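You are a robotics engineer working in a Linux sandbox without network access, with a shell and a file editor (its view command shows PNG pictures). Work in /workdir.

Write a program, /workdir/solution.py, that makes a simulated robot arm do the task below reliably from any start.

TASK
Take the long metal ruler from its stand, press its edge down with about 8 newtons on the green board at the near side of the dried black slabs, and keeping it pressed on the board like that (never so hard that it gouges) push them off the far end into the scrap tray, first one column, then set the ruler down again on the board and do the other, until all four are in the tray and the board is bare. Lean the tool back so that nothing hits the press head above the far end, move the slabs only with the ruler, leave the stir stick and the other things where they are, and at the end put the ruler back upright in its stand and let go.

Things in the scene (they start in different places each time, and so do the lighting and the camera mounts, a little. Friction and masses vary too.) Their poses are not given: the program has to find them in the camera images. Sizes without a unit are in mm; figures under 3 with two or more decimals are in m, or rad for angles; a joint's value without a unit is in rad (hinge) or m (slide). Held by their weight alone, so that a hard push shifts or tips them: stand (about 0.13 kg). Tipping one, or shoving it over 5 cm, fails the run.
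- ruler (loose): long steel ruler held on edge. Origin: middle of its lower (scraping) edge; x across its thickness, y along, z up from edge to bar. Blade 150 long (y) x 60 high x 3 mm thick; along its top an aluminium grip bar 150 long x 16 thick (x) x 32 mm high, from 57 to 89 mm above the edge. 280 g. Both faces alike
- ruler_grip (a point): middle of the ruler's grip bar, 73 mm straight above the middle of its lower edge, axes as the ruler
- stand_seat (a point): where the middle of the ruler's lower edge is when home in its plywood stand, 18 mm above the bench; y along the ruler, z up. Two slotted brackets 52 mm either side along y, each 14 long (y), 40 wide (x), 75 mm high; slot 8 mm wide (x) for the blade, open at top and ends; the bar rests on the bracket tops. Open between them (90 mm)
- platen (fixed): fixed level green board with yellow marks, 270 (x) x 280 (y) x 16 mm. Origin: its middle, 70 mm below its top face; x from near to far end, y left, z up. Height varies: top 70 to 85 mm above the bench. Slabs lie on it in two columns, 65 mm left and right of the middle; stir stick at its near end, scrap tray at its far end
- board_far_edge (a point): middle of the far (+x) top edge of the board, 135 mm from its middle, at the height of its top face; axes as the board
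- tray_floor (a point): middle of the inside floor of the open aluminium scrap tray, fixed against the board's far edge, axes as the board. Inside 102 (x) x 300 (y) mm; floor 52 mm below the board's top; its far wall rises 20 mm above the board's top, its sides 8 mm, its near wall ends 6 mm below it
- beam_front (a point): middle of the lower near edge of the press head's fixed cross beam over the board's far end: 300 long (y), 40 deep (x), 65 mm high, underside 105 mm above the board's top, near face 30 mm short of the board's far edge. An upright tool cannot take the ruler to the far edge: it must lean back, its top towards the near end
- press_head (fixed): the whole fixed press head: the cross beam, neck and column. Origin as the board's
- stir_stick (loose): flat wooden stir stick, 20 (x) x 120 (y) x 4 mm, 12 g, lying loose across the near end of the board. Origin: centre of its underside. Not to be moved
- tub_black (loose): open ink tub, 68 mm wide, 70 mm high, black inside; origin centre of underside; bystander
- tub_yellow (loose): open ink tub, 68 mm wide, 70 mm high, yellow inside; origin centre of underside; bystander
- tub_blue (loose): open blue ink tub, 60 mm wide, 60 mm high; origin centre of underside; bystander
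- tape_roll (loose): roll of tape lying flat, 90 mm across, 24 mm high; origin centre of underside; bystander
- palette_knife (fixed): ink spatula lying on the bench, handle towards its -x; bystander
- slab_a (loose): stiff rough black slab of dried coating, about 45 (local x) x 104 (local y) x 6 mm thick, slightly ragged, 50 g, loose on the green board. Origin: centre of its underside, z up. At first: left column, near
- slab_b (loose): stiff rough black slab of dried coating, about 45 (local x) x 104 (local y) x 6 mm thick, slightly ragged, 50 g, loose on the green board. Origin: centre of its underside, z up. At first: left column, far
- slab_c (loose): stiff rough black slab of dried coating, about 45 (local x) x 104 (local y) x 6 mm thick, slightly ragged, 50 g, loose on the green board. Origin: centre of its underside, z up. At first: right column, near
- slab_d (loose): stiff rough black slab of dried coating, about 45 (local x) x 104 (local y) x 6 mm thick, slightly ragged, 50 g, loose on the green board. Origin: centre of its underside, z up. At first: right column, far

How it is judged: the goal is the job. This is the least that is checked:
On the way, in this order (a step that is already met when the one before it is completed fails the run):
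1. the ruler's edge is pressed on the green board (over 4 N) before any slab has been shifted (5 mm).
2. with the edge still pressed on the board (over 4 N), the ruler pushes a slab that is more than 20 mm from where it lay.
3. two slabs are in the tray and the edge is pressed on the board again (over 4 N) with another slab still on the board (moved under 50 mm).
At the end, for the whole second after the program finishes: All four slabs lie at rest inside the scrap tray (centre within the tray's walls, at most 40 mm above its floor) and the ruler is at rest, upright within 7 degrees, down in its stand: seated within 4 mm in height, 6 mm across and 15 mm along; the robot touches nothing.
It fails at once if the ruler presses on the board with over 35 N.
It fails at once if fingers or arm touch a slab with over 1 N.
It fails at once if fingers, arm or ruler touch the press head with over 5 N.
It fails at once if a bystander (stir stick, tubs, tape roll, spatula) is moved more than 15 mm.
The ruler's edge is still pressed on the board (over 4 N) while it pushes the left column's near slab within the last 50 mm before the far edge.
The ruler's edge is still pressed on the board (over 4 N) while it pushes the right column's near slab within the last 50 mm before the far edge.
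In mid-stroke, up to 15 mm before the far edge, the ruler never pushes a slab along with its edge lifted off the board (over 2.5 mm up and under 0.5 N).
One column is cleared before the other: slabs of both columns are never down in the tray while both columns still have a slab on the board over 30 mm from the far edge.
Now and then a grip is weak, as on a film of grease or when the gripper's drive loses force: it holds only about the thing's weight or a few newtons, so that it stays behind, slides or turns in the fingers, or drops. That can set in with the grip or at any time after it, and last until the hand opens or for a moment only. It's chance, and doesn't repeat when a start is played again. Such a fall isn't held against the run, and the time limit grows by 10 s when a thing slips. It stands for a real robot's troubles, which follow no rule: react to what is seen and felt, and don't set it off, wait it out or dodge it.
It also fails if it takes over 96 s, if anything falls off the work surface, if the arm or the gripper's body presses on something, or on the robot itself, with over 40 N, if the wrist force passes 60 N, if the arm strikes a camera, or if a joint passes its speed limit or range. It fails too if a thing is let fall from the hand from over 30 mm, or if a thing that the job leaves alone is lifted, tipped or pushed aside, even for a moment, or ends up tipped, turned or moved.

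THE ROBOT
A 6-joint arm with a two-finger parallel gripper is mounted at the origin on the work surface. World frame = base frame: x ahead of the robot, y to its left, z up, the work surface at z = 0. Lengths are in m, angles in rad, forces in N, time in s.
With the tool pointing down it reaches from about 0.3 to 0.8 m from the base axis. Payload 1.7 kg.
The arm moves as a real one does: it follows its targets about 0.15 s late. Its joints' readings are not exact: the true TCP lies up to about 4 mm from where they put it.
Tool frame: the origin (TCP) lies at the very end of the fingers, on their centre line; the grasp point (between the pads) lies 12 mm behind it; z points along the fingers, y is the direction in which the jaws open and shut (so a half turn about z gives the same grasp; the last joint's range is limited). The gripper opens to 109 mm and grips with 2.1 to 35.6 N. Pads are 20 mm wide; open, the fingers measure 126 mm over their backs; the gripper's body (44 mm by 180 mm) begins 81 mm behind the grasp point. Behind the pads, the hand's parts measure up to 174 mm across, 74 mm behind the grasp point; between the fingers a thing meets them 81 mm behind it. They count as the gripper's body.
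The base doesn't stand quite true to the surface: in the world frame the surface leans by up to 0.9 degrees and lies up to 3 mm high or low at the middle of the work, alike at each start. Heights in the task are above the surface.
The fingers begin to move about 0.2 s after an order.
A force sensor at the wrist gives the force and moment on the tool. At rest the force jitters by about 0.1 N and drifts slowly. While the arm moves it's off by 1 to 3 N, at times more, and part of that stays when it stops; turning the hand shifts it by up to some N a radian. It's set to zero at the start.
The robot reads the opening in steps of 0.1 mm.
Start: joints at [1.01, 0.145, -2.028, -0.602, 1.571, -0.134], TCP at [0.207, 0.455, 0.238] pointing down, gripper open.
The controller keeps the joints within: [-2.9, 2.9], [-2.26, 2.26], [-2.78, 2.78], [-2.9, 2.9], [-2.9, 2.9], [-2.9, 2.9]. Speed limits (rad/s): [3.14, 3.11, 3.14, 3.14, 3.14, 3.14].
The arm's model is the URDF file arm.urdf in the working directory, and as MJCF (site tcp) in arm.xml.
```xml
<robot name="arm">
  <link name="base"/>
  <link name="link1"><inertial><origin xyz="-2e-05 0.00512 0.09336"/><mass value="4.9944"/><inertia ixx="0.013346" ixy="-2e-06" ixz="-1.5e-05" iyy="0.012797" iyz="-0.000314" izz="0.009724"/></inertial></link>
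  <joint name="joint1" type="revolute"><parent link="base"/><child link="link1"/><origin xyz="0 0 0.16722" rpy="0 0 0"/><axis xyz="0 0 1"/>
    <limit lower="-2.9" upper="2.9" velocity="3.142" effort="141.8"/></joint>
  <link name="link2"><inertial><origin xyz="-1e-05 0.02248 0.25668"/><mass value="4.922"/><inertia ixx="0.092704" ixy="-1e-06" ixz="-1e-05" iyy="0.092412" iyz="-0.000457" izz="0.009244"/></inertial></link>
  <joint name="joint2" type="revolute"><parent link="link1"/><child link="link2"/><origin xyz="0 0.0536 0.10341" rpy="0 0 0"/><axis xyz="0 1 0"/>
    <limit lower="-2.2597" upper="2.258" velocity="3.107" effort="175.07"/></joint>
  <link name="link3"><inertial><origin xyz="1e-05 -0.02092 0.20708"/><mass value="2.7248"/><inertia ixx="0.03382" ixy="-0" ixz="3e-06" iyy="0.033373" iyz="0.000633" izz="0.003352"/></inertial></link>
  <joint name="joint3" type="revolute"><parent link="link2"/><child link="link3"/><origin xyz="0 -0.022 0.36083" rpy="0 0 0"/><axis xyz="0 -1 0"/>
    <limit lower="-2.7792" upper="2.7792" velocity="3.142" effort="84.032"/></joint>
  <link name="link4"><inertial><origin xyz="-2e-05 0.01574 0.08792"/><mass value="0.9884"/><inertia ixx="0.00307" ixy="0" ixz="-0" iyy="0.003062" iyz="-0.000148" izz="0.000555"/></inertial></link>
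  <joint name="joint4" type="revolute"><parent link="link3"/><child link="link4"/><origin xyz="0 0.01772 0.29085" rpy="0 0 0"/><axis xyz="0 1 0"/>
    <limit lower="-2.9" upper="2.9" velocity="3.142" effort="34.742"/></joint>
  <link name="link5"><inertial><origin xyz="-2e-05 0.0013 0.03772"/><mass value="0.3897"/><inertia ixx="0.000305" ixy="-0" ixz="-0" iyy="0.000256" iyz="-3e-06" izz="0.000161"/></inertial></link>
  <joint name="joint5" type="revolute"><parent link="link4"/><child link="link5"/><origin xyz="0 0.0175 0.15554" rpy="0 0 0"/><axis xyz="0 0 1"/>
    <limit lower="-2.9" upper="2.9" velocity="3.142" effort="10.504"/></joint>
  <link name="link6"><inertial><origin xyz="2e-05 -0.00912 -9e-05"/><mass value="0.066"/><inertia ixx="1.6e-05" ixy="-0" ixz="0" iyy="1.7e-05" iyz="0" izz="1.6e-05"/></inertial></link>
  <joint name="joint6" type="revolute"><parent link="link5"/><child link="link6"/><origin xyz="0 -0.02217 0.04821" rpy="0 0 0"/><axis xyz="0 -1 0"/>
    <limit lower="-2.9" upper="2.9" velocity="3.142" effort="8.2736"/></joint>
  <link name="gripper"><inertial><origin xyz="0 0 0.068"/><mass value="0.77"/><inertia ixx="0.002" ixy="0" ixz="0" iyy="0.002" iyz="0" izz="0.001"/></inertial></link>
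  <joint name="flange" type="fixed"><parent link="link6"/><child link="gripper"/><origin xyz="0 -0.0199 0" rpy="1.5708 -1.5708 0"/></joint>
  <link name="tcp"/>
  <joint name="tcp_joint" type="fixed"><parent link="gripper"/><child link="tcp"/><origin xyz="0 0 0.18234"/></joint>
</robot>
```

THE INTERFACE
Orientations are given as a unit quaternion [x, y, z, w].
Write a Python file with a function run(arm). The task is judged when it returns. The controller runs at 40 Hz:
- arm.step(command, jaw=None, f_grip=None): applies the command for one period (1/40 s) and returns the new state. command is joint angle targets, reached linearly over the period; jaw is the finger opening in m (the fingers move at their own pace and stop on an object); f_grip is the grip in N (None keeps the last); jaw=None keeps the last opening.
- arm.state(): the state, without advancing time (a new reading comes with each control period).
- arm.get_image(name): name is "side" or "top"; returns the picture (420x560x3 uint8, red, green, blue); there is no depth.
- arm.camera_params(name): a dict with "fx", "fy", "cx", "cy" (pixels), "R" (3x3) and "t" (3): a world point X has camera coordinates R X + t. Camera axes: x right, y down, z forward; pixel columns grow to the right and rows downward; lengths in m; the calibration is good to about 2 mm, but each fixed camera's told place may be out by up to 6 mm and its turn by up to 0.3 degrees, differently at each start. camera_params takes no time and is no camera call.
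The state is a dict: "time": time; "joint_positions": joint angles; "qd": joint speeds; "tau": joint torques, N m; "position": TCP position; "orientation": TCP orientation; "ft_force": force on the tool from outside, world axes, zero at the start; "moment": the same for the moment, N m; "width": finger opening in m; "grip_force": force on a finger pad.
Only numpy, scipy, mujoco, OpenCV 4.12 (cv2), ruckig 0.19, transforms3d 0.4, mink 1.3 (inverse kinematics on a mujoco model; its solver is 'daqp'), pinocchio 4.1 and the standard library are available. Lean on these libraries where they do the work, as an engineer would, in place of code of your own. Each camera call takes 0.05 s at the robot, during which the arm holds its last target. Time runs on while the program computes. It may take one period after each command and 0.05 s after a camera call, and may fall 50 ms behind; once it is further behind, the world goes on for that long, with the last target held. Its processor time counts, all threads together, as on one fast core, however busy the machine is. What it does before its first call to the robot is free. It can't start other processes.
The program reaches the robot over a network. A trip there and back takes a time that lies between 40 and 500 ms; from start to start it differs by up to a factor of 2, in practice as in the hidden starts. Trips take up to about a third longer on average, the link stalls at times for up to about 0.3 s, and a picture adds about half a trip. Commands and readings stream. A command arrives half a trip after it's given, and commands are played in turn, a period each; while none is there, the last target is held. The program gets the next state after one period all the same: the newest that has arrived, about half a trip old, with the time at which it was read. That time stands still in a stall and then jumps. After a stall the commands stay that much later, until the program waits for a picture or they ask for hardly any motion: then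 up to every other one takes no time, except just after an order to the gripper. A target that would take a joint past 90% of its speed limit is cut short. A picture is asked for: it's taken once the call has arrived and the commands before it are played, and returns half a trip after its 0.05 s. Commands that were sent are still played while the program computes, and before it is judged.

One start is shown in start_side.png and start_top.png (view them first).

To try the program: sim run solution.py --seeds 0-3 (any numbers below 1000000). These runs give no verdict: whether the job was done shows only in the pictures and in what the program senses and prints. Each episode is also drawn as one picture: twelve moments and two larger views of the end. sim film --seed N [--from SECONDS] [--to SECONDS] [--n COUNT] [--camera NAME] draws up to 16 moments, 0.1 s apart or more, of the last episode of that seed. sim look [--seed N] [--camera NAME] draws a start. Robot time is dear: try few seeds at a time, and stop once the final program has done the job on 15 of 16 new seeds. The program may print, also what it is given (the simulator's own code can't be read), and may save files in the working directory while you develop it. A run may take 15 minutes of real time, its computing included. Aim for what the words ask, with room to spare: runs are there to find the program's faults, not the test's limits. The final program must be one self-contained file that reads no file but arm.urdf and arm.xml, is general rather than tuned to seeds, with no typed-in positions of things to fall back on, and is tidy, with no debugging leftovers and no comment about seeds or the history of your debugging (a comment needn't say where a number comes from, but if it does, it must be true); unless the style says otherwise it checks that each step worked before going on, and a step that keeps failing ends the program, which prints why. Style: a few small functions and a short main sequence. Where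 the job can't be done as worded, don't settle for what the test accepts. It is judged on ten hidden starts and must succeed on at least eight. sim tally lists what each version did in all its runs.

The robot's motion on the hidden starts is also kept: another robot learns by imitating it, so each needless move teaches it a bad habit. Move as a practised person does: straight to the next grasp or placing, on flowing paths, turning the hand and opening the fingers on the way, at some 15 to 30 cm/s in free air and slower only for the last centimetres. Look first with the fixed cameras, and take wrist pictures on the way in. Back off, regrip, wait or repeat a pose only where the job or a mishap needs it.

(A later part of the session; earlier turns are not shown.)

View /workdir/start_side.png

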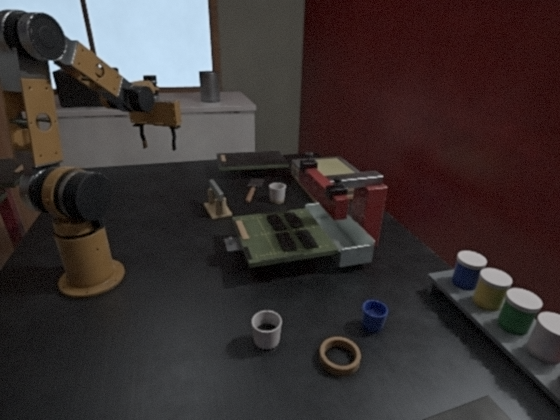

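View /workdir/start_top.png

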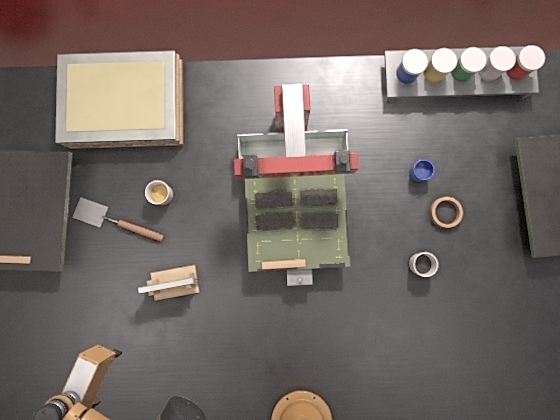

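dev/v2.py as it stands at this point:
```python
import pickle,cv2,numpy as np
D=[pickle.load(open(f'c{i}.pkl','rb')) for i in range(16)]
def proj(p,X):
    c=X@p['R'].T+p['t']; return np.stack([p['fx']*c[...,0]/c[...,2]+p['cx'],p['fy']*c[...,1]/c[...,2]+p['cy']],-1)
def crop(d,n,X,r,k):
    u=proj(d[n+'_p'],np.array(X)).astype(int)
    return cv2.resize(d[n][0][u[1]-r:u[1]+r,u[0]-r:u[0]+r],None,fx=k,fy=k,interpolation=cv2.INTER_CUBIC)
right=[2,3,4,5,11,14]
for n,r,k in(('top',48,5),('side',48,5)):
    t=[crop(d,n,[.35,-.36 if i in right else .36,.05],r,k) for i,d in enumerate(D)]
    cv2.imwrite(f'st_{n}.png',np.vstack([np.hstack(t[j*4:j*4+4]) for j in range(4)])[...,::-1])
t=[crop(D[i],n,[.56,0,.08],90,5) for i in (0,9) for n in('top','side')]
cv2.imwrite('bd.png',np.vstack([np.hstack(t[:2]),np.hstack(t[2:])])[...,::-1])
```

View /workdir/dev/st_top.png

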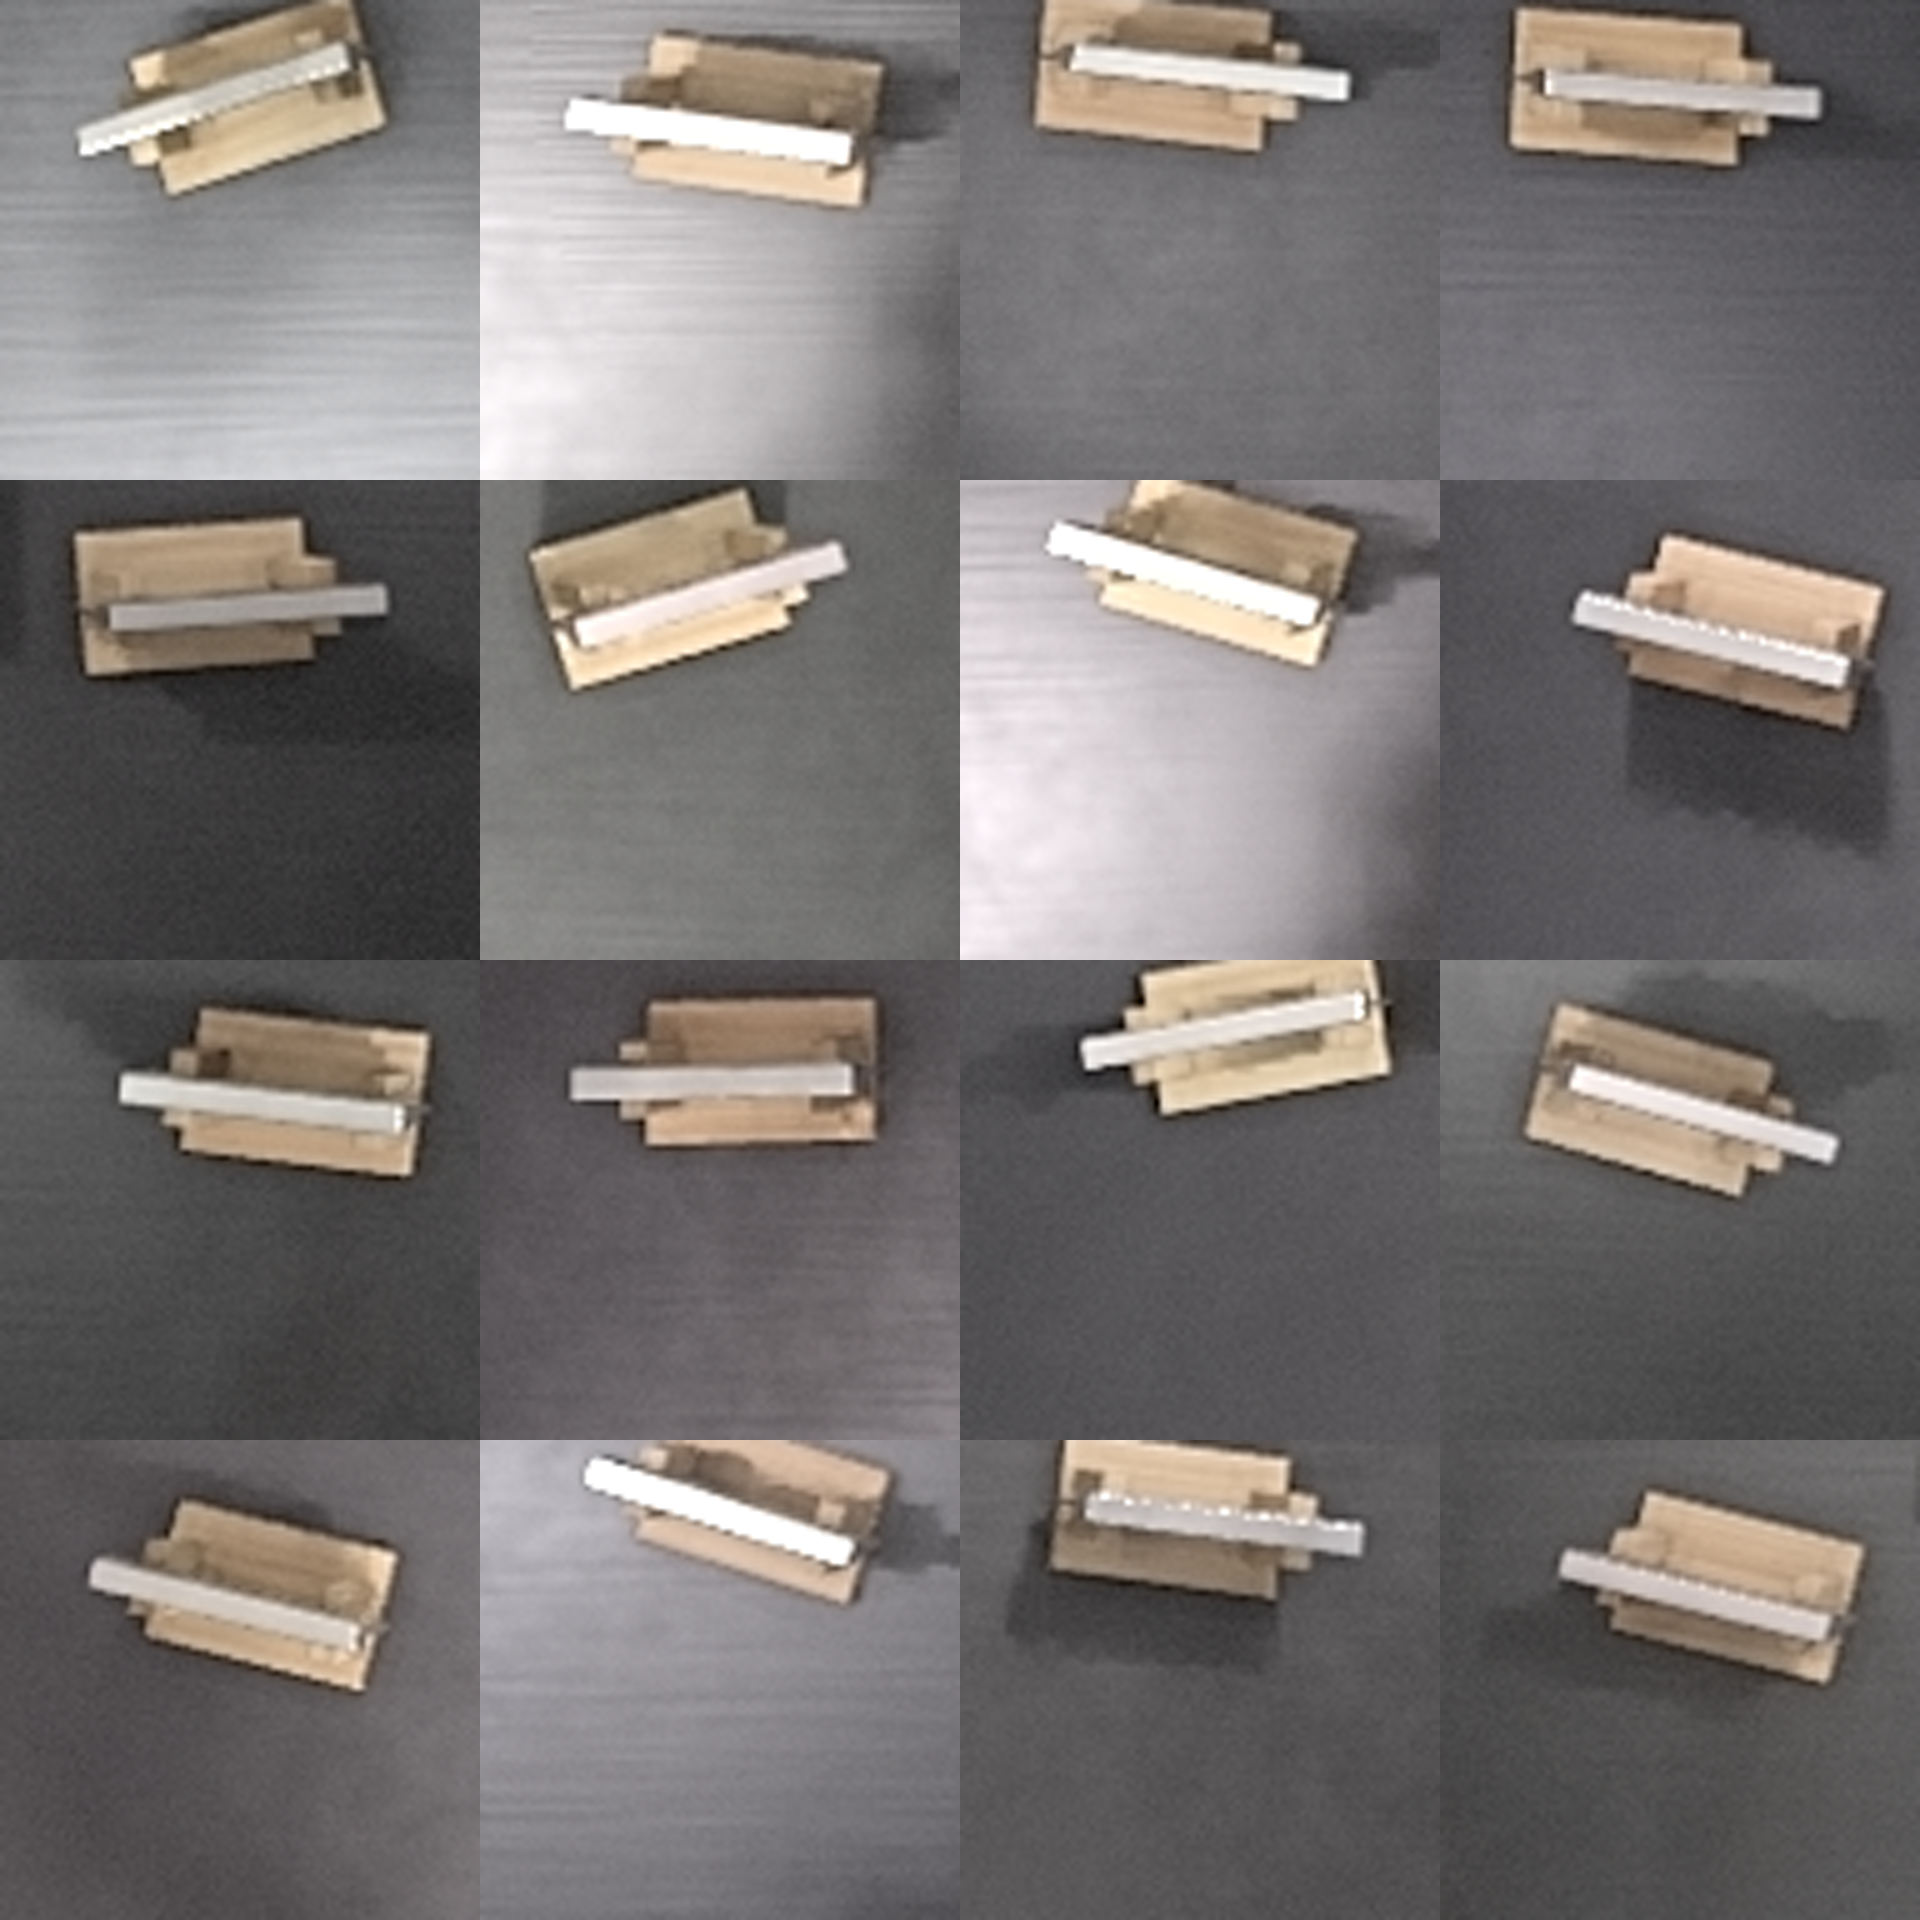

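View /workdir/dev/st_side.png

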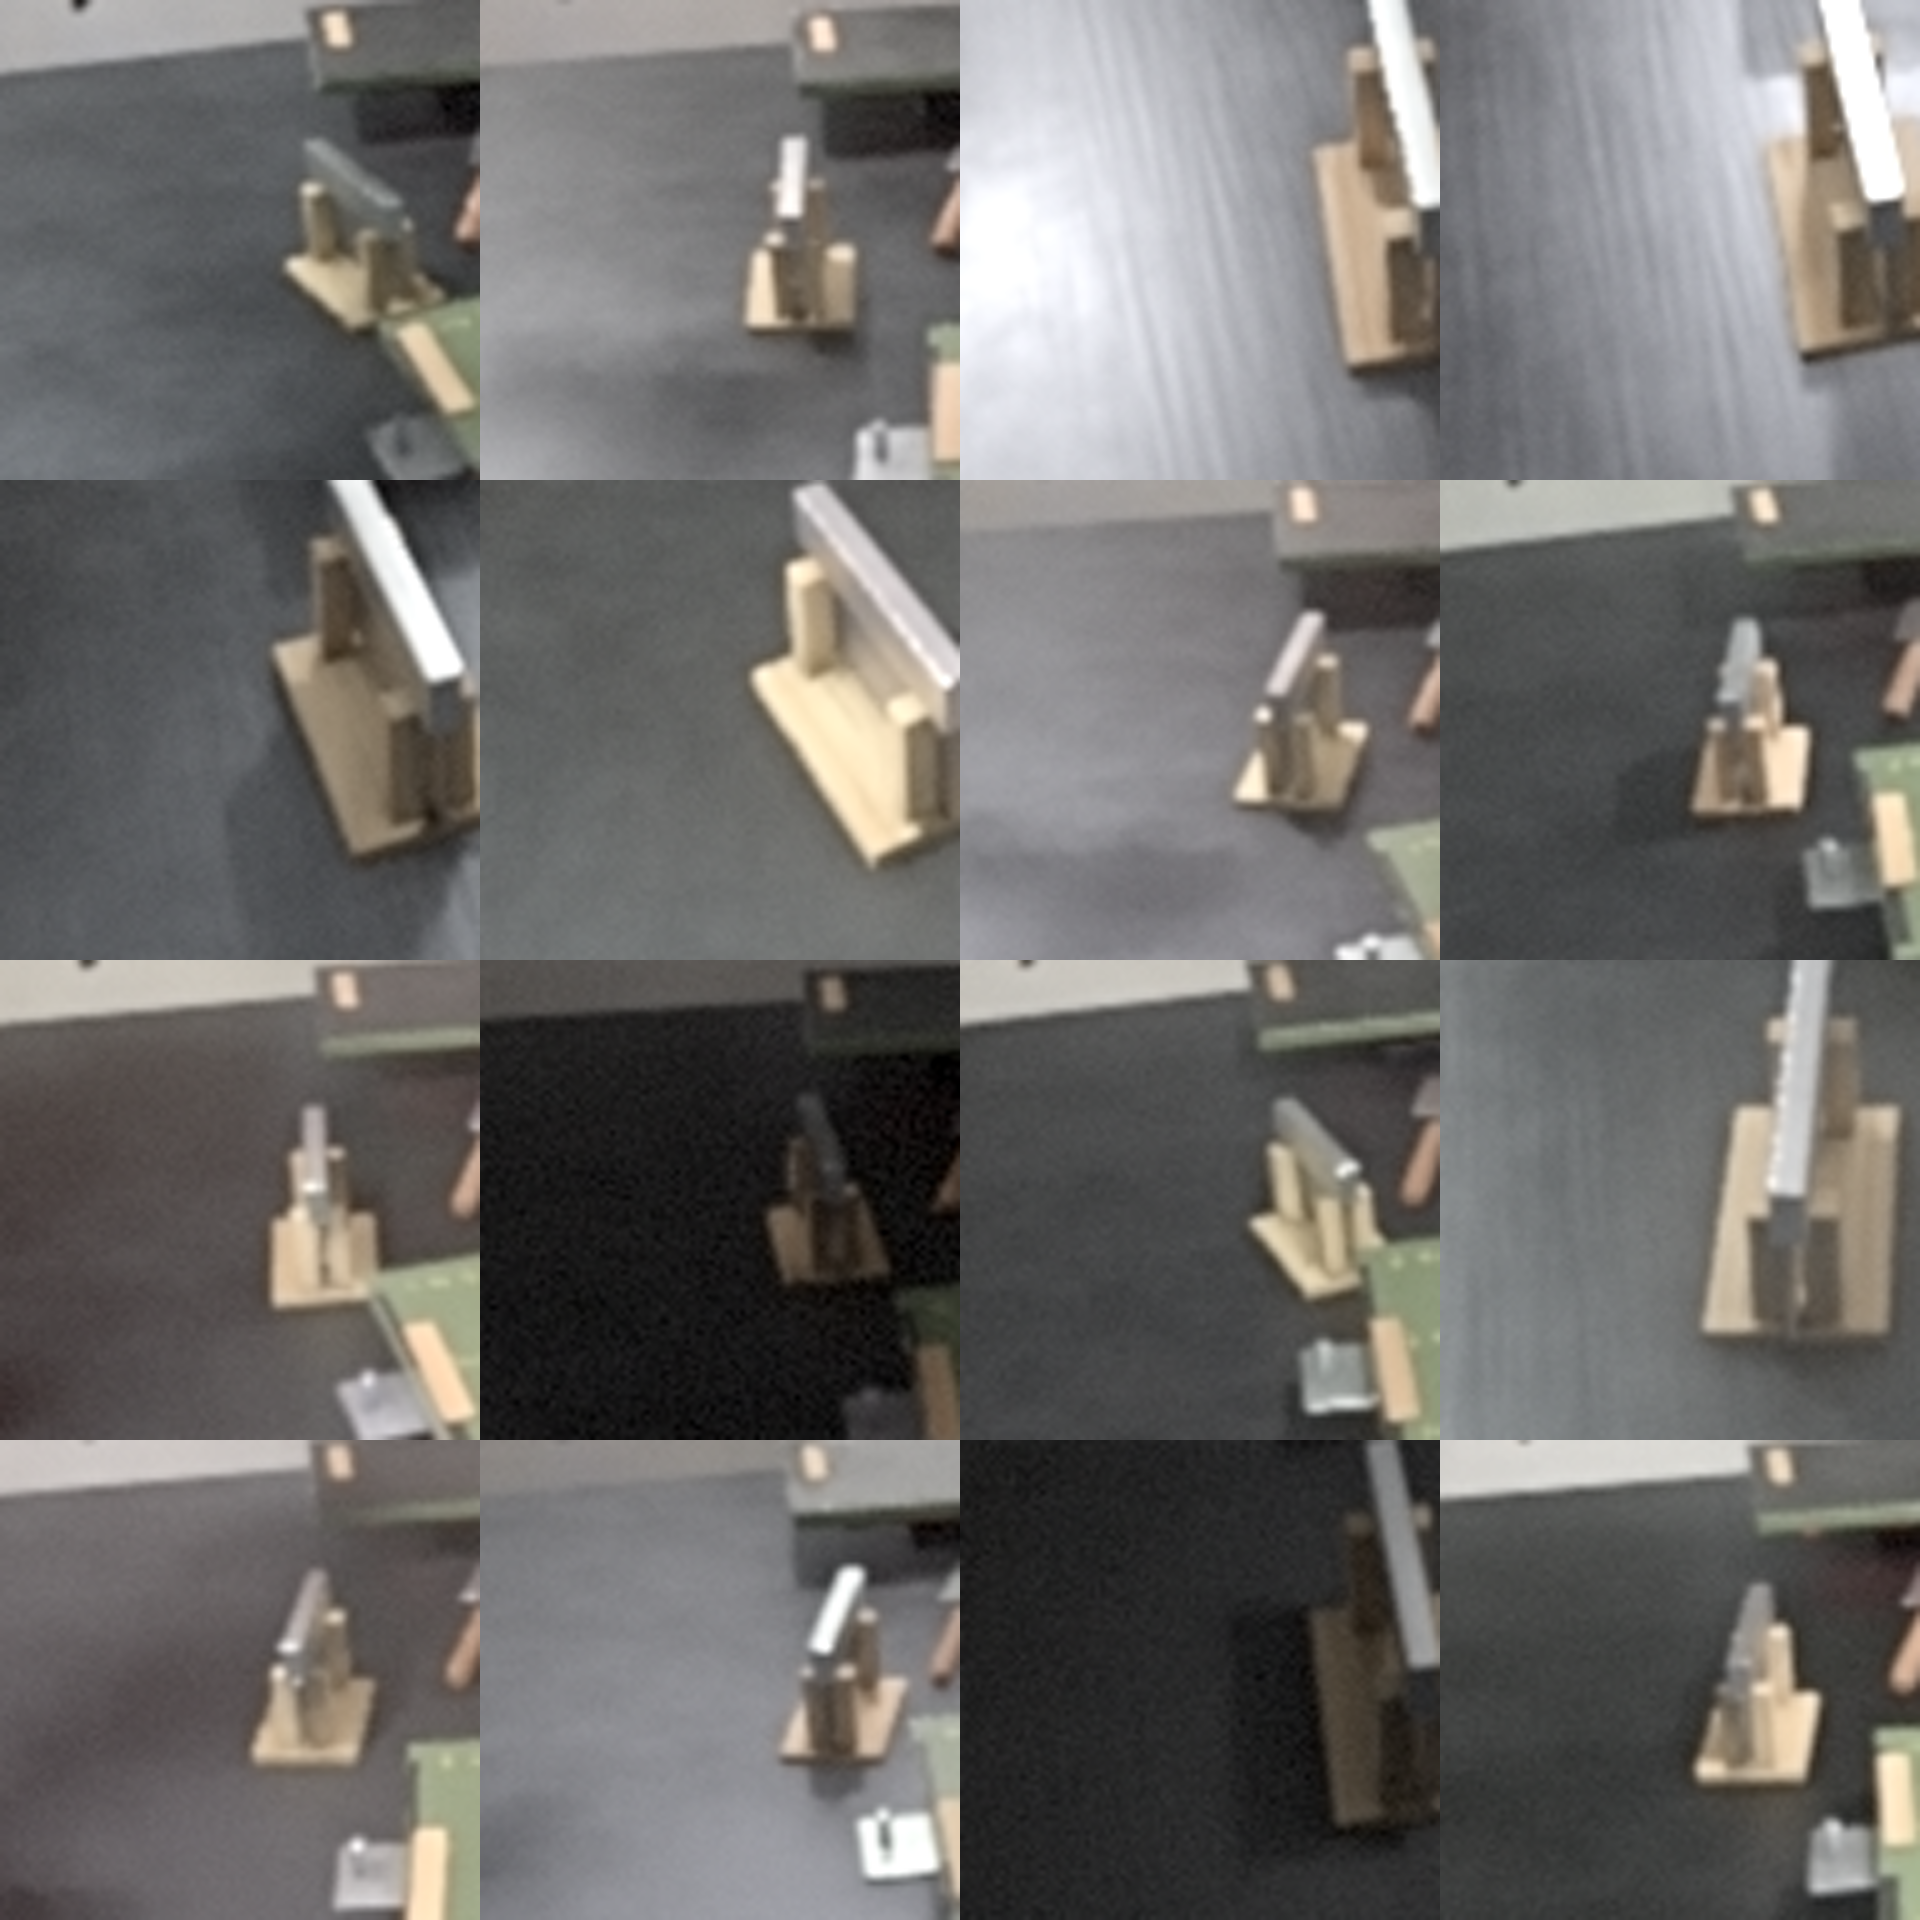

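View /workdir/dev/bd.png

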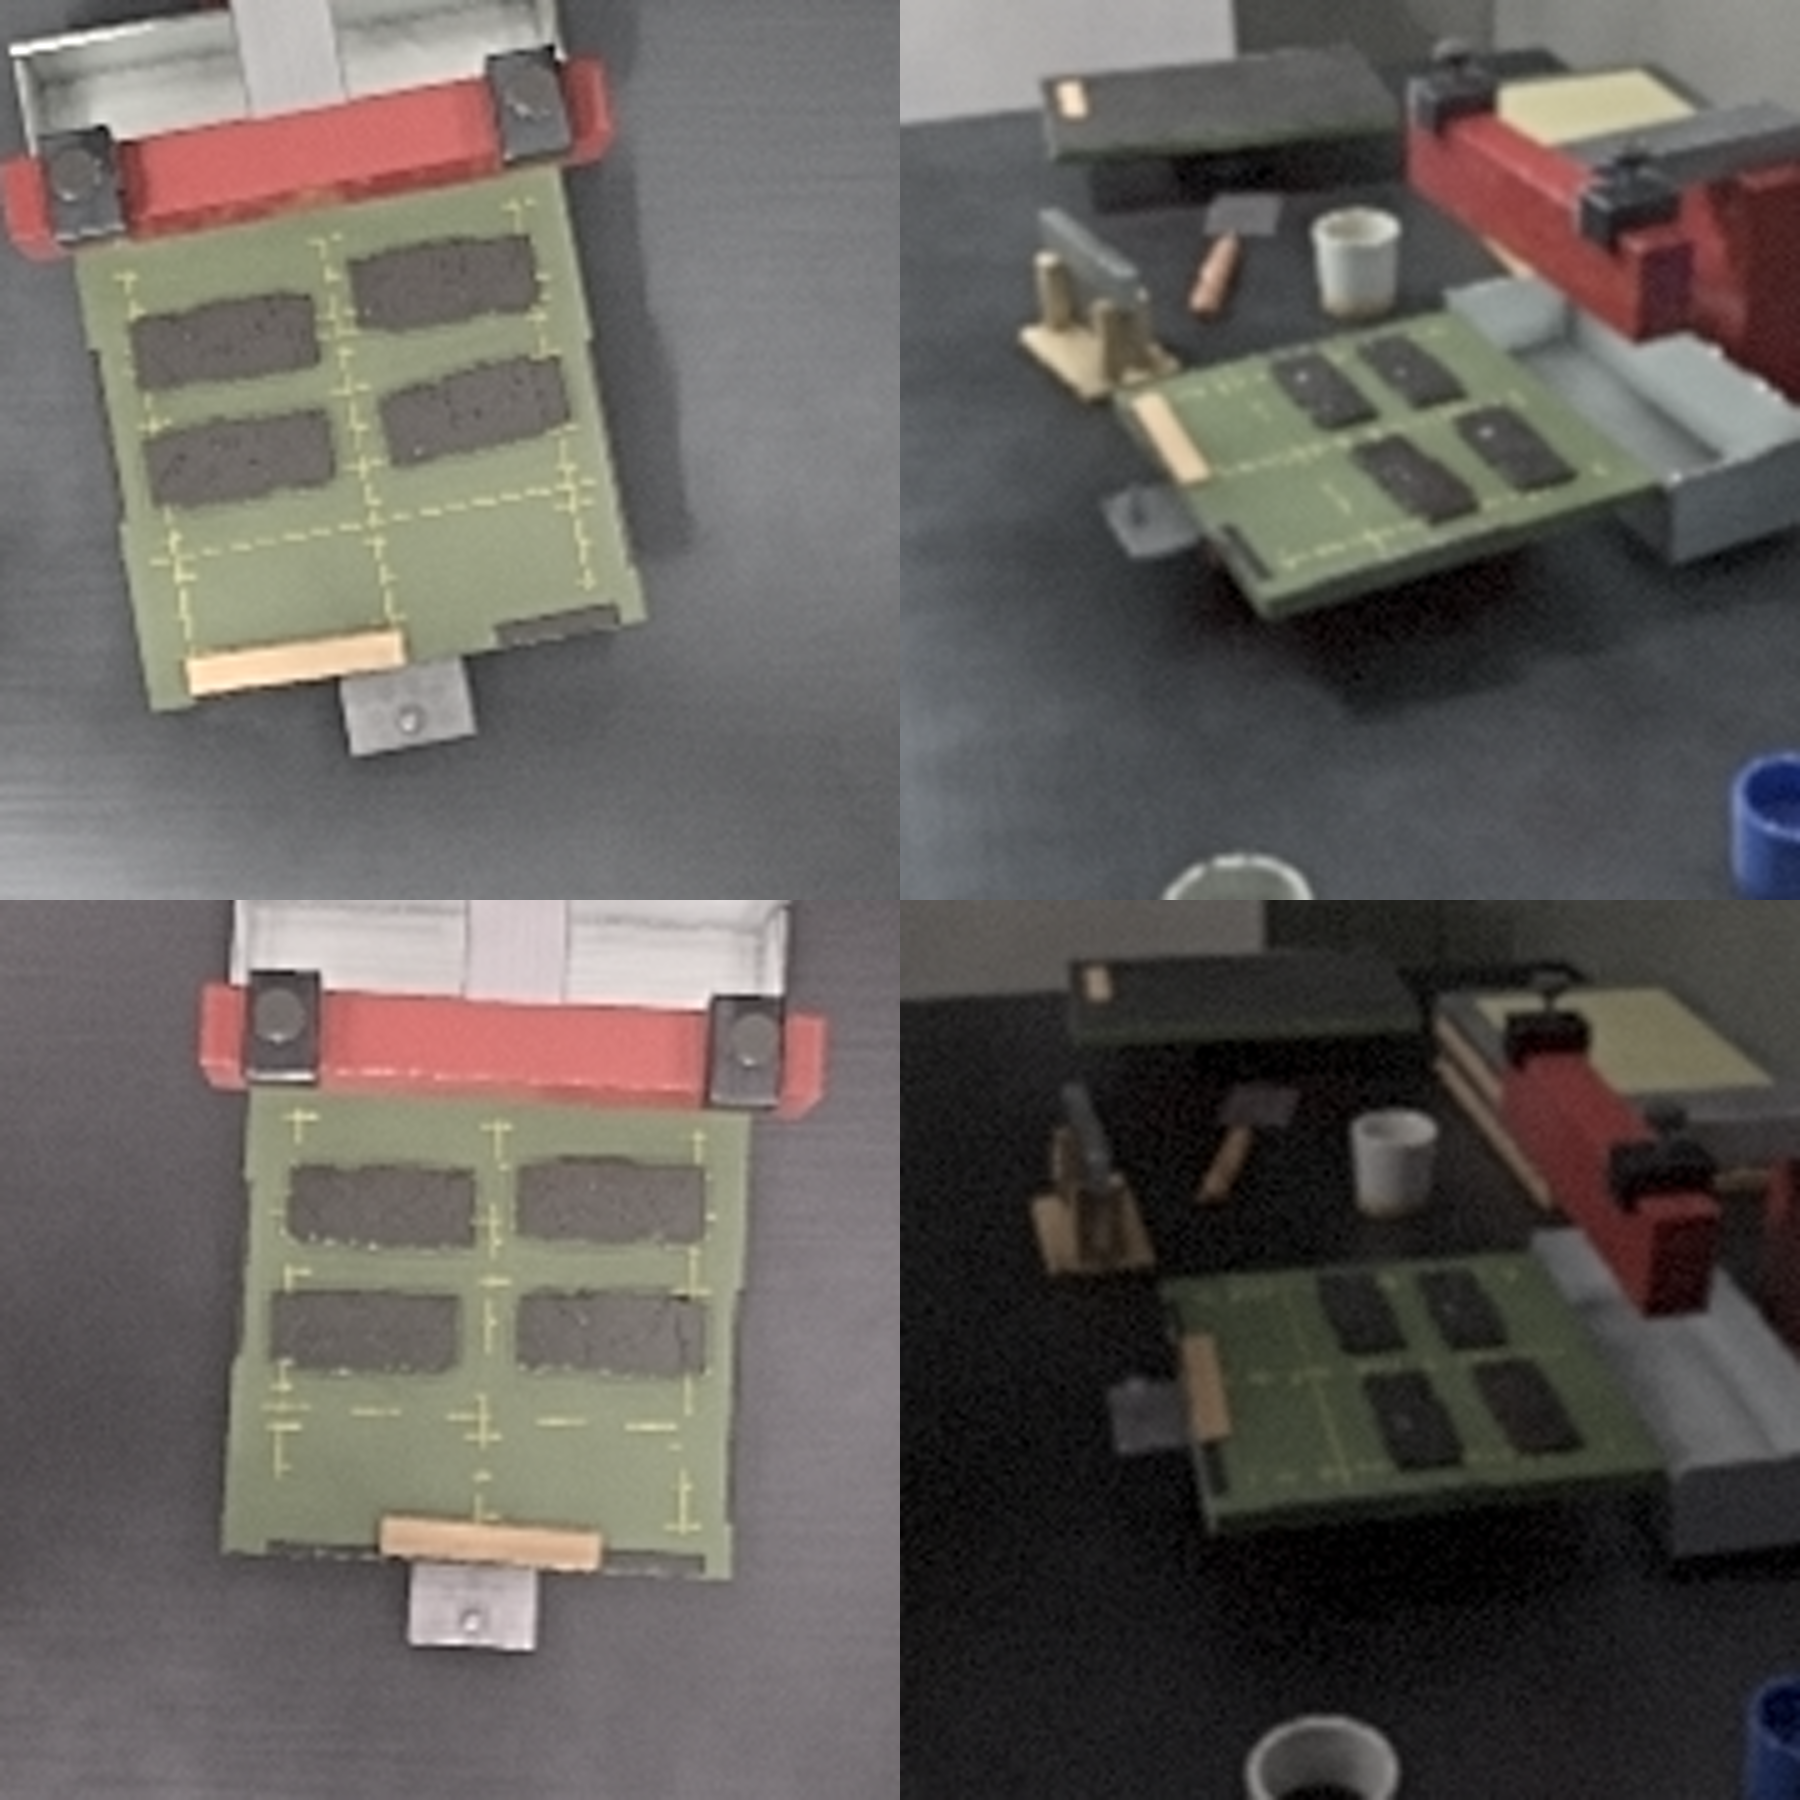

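```bash
cd /workdir/dev; cat > k.py <<'E'
import mujoco,numpy as np
from scipy.spatial.transform import Rotation as Ro
m=mujoco.MjModel.from_xml_path('../arm.xml');d=mujoco.MjData(m)
def ik(q,p,R):
    q=q.copy();J=np.zeros((6,6))
    for _ in range(200):
        d.qpos[:]=q;mujoco.mj_kinematics(m,d);mujoco.mj_comPos(m,d)
        e=np.r_[p-d.site_xpos[0],Ro.from_matrix(R@d.site_xmat[0].reshape(3,3).T).as_rotvec()]
        mujoco.mj_jacSite(m,d,J[:3],J[3:],0);dq=np.linalg.solve(J,e);q+=dq*min(1,.1/abs(dq).max().clip(1e-9))
    return q
q0=np.array([1.01,.145,-2.028,-.602,1.571,-.134])
d.qpos[:]=q0;mujoco.mj_kinematics(m,d);print(d.site_xmat[0].reshape(3,3).round(2))
Dn=np.array([[0,1,0],[1,0,0],[0,0,-1.]])
for y in(.33,-.33):print(ik(q0,np.array([.42,y,.08]),Dn).round(2))
for x in(.48,.52,.6,.66,.72):
  for th in(15,25,35,45,50):
    L=Ro.from_euler('y',-th,degrees=True).as_matrix()
    q=ik(q0,np.array([x,.07,.075])+L@[0,0,.061],L@Dn);print(x,th,q.round(2),d.xpos[4].round(3))
E
python k.py
cat > v3.py <<'E'
from v2 import *
def rect(d,z,x0,x1,y0,y1,s,n='top'):
    X,Y=np.meshgrid(np.arange(x1,x0,-s),np.arange(y1,y0,-s),indexing='ij')
    u=proj(d[n+'_p'],np.stack([X,Y,X*0+z],-1)).astype('f4')
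    return cv2.remap(d[n][0],u,None,cv2.INTER_LINEAR)
if __name__=='__main__':
  o=[]
  for i in (0,1,3,4,6,9,13,15):
    im=rect(D[i],.078,.28,.78,-.5,.5,.002); f=cv2.GaussianBlur(im.astype('f4'),(0,0),1); r,g,b=f.transpose(2,0,1); s=r+g+b+30
    F=[(r-b)/s*1500,(g-(r+b)/2)/s*3000,(r-g)/s*1000]
    o.append(np.hstack([im]+[np.repeat(x.clip(0,255).astype('u1')[...,None],3,2) for x in F]))
  cv2.imwrite('f.png',np.vstack(o)[...,::-1])
E
python v3.py
```

View /workdir/dev/f.png

```text
[[ 0.41  0.91 -0.  ]
 [ 0.91 -0.41 -0.  ]
 [-0.   -0.   -1.  ]]
[ 0.54  0.6  -2.11 -1.14  1.57 -1.03]
[-0.79  0.6  -2.11 -1.14  1.57 -2.36]
0.48 15 [ 0.01  0.5  -2.51 -1.71  1.57 -1.56] [0.209 0.051 0.298]
0.48 25 [ 0.01  0.78 -2.63 -2.28  1.57 -1.56] [0.175 0.051 0.248]
0.48 35 [ 0.01  1.14 -2.66 -2.84  1.57 -1.56] [0.15  0.051 0.192]
0.48 45 [ 0.01  1.43 -2.58 -3.23  1.56 -1.56] [0.134 0.051 0.133]
0.48 50 [ 0.01  1.54 -2.51 -3.35  1.56 -1.56] [0.131 0.051 0.102]
0.52 15 [ 0.01  0.53 -2.38 -1.6   1.57 -1.56] [0.249 0.051 0.298]
0.52 25 [ 0.01  0.74 -2.5  -2.1   1.57 -1.56] [0.215 0.051 0.248]
0.52 35 [ 0.01  1.03 -2.54 -2.6   1.57 -1.56] [0.19  0.051 0.192]
0.52 45 [ 0.01  1.3  -2.48 -2.99  1.56 -1.56] [0.174 0.051 0.133]
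0.52 50 [ 0.01  1.42 -2.42 -3.13  1.56 -1.56] [0.171 0.051 0.102]
0.6 15 [ 0.01  0.62 -2.1  -1.41  1.57 -1.56] [0.329 0.051 0.298]
0.6 25 [ 0.01  0.75 -2.22 -1.84  1.57 -1.56] [0.295 0.051 0.248]
0.6 35 [ 0.01  0.95 -2.27 -2.26  1.57 -1.56] [0.27  0.051 0.192]
0.6 45 [ 0.01  1.16 -2.24 -2.62  1.57 -1.57] [0.254 0.051 0.133]
0.6 50 [ 0.01  1.27 -2.2  -2.77  1.56 -1.57] [0.251 0.051 0.102]
0.66 15 [ 0.01  0.71 -1.87 -1.27  1.57 -1.57] [0.389 0.051 0.298]
0.66 25 [ 0.01  0.8  -2.   -1.67  1.57 -1.57] [0.355 0.051 0.248]
0.66 35 [ 0.01  0.95 -2.07 -2.06  1.57 -1.57] [0.33  0.051 0.192]
0.66 45 [ 0.01  1.13 -2.05 -2.4   1.57 -1.57] [0.314 0.052 0.133]
0.66 50 [ 0.01  1.23 -2.01 -2.54  1.57 -1.57] [0.311 0.052 0.102]
0.72 15 [ 0.    0.81 -1.63 -1.13  1.57 -1.57] [0.449 0.052 0.298]
0.72 25 [ 0.01  0.87 -1.77 -1.51  1.57 -1.57] [0.415 0.052 0.248]
0.72 35 [ 0.01  0.99 -1.84 -1.87  1.57 -1.57] [0.389 0.052 0.192]
0.72 45 [ 0.01  1.14 -1.84 -2.2   1.57 -1.57] [0.374 0.052 0.133]
0.72 50 [ 0.01  1.23 -1.81 -2.34  1.57 -1.57] [0.371 0.052 0.102]
```

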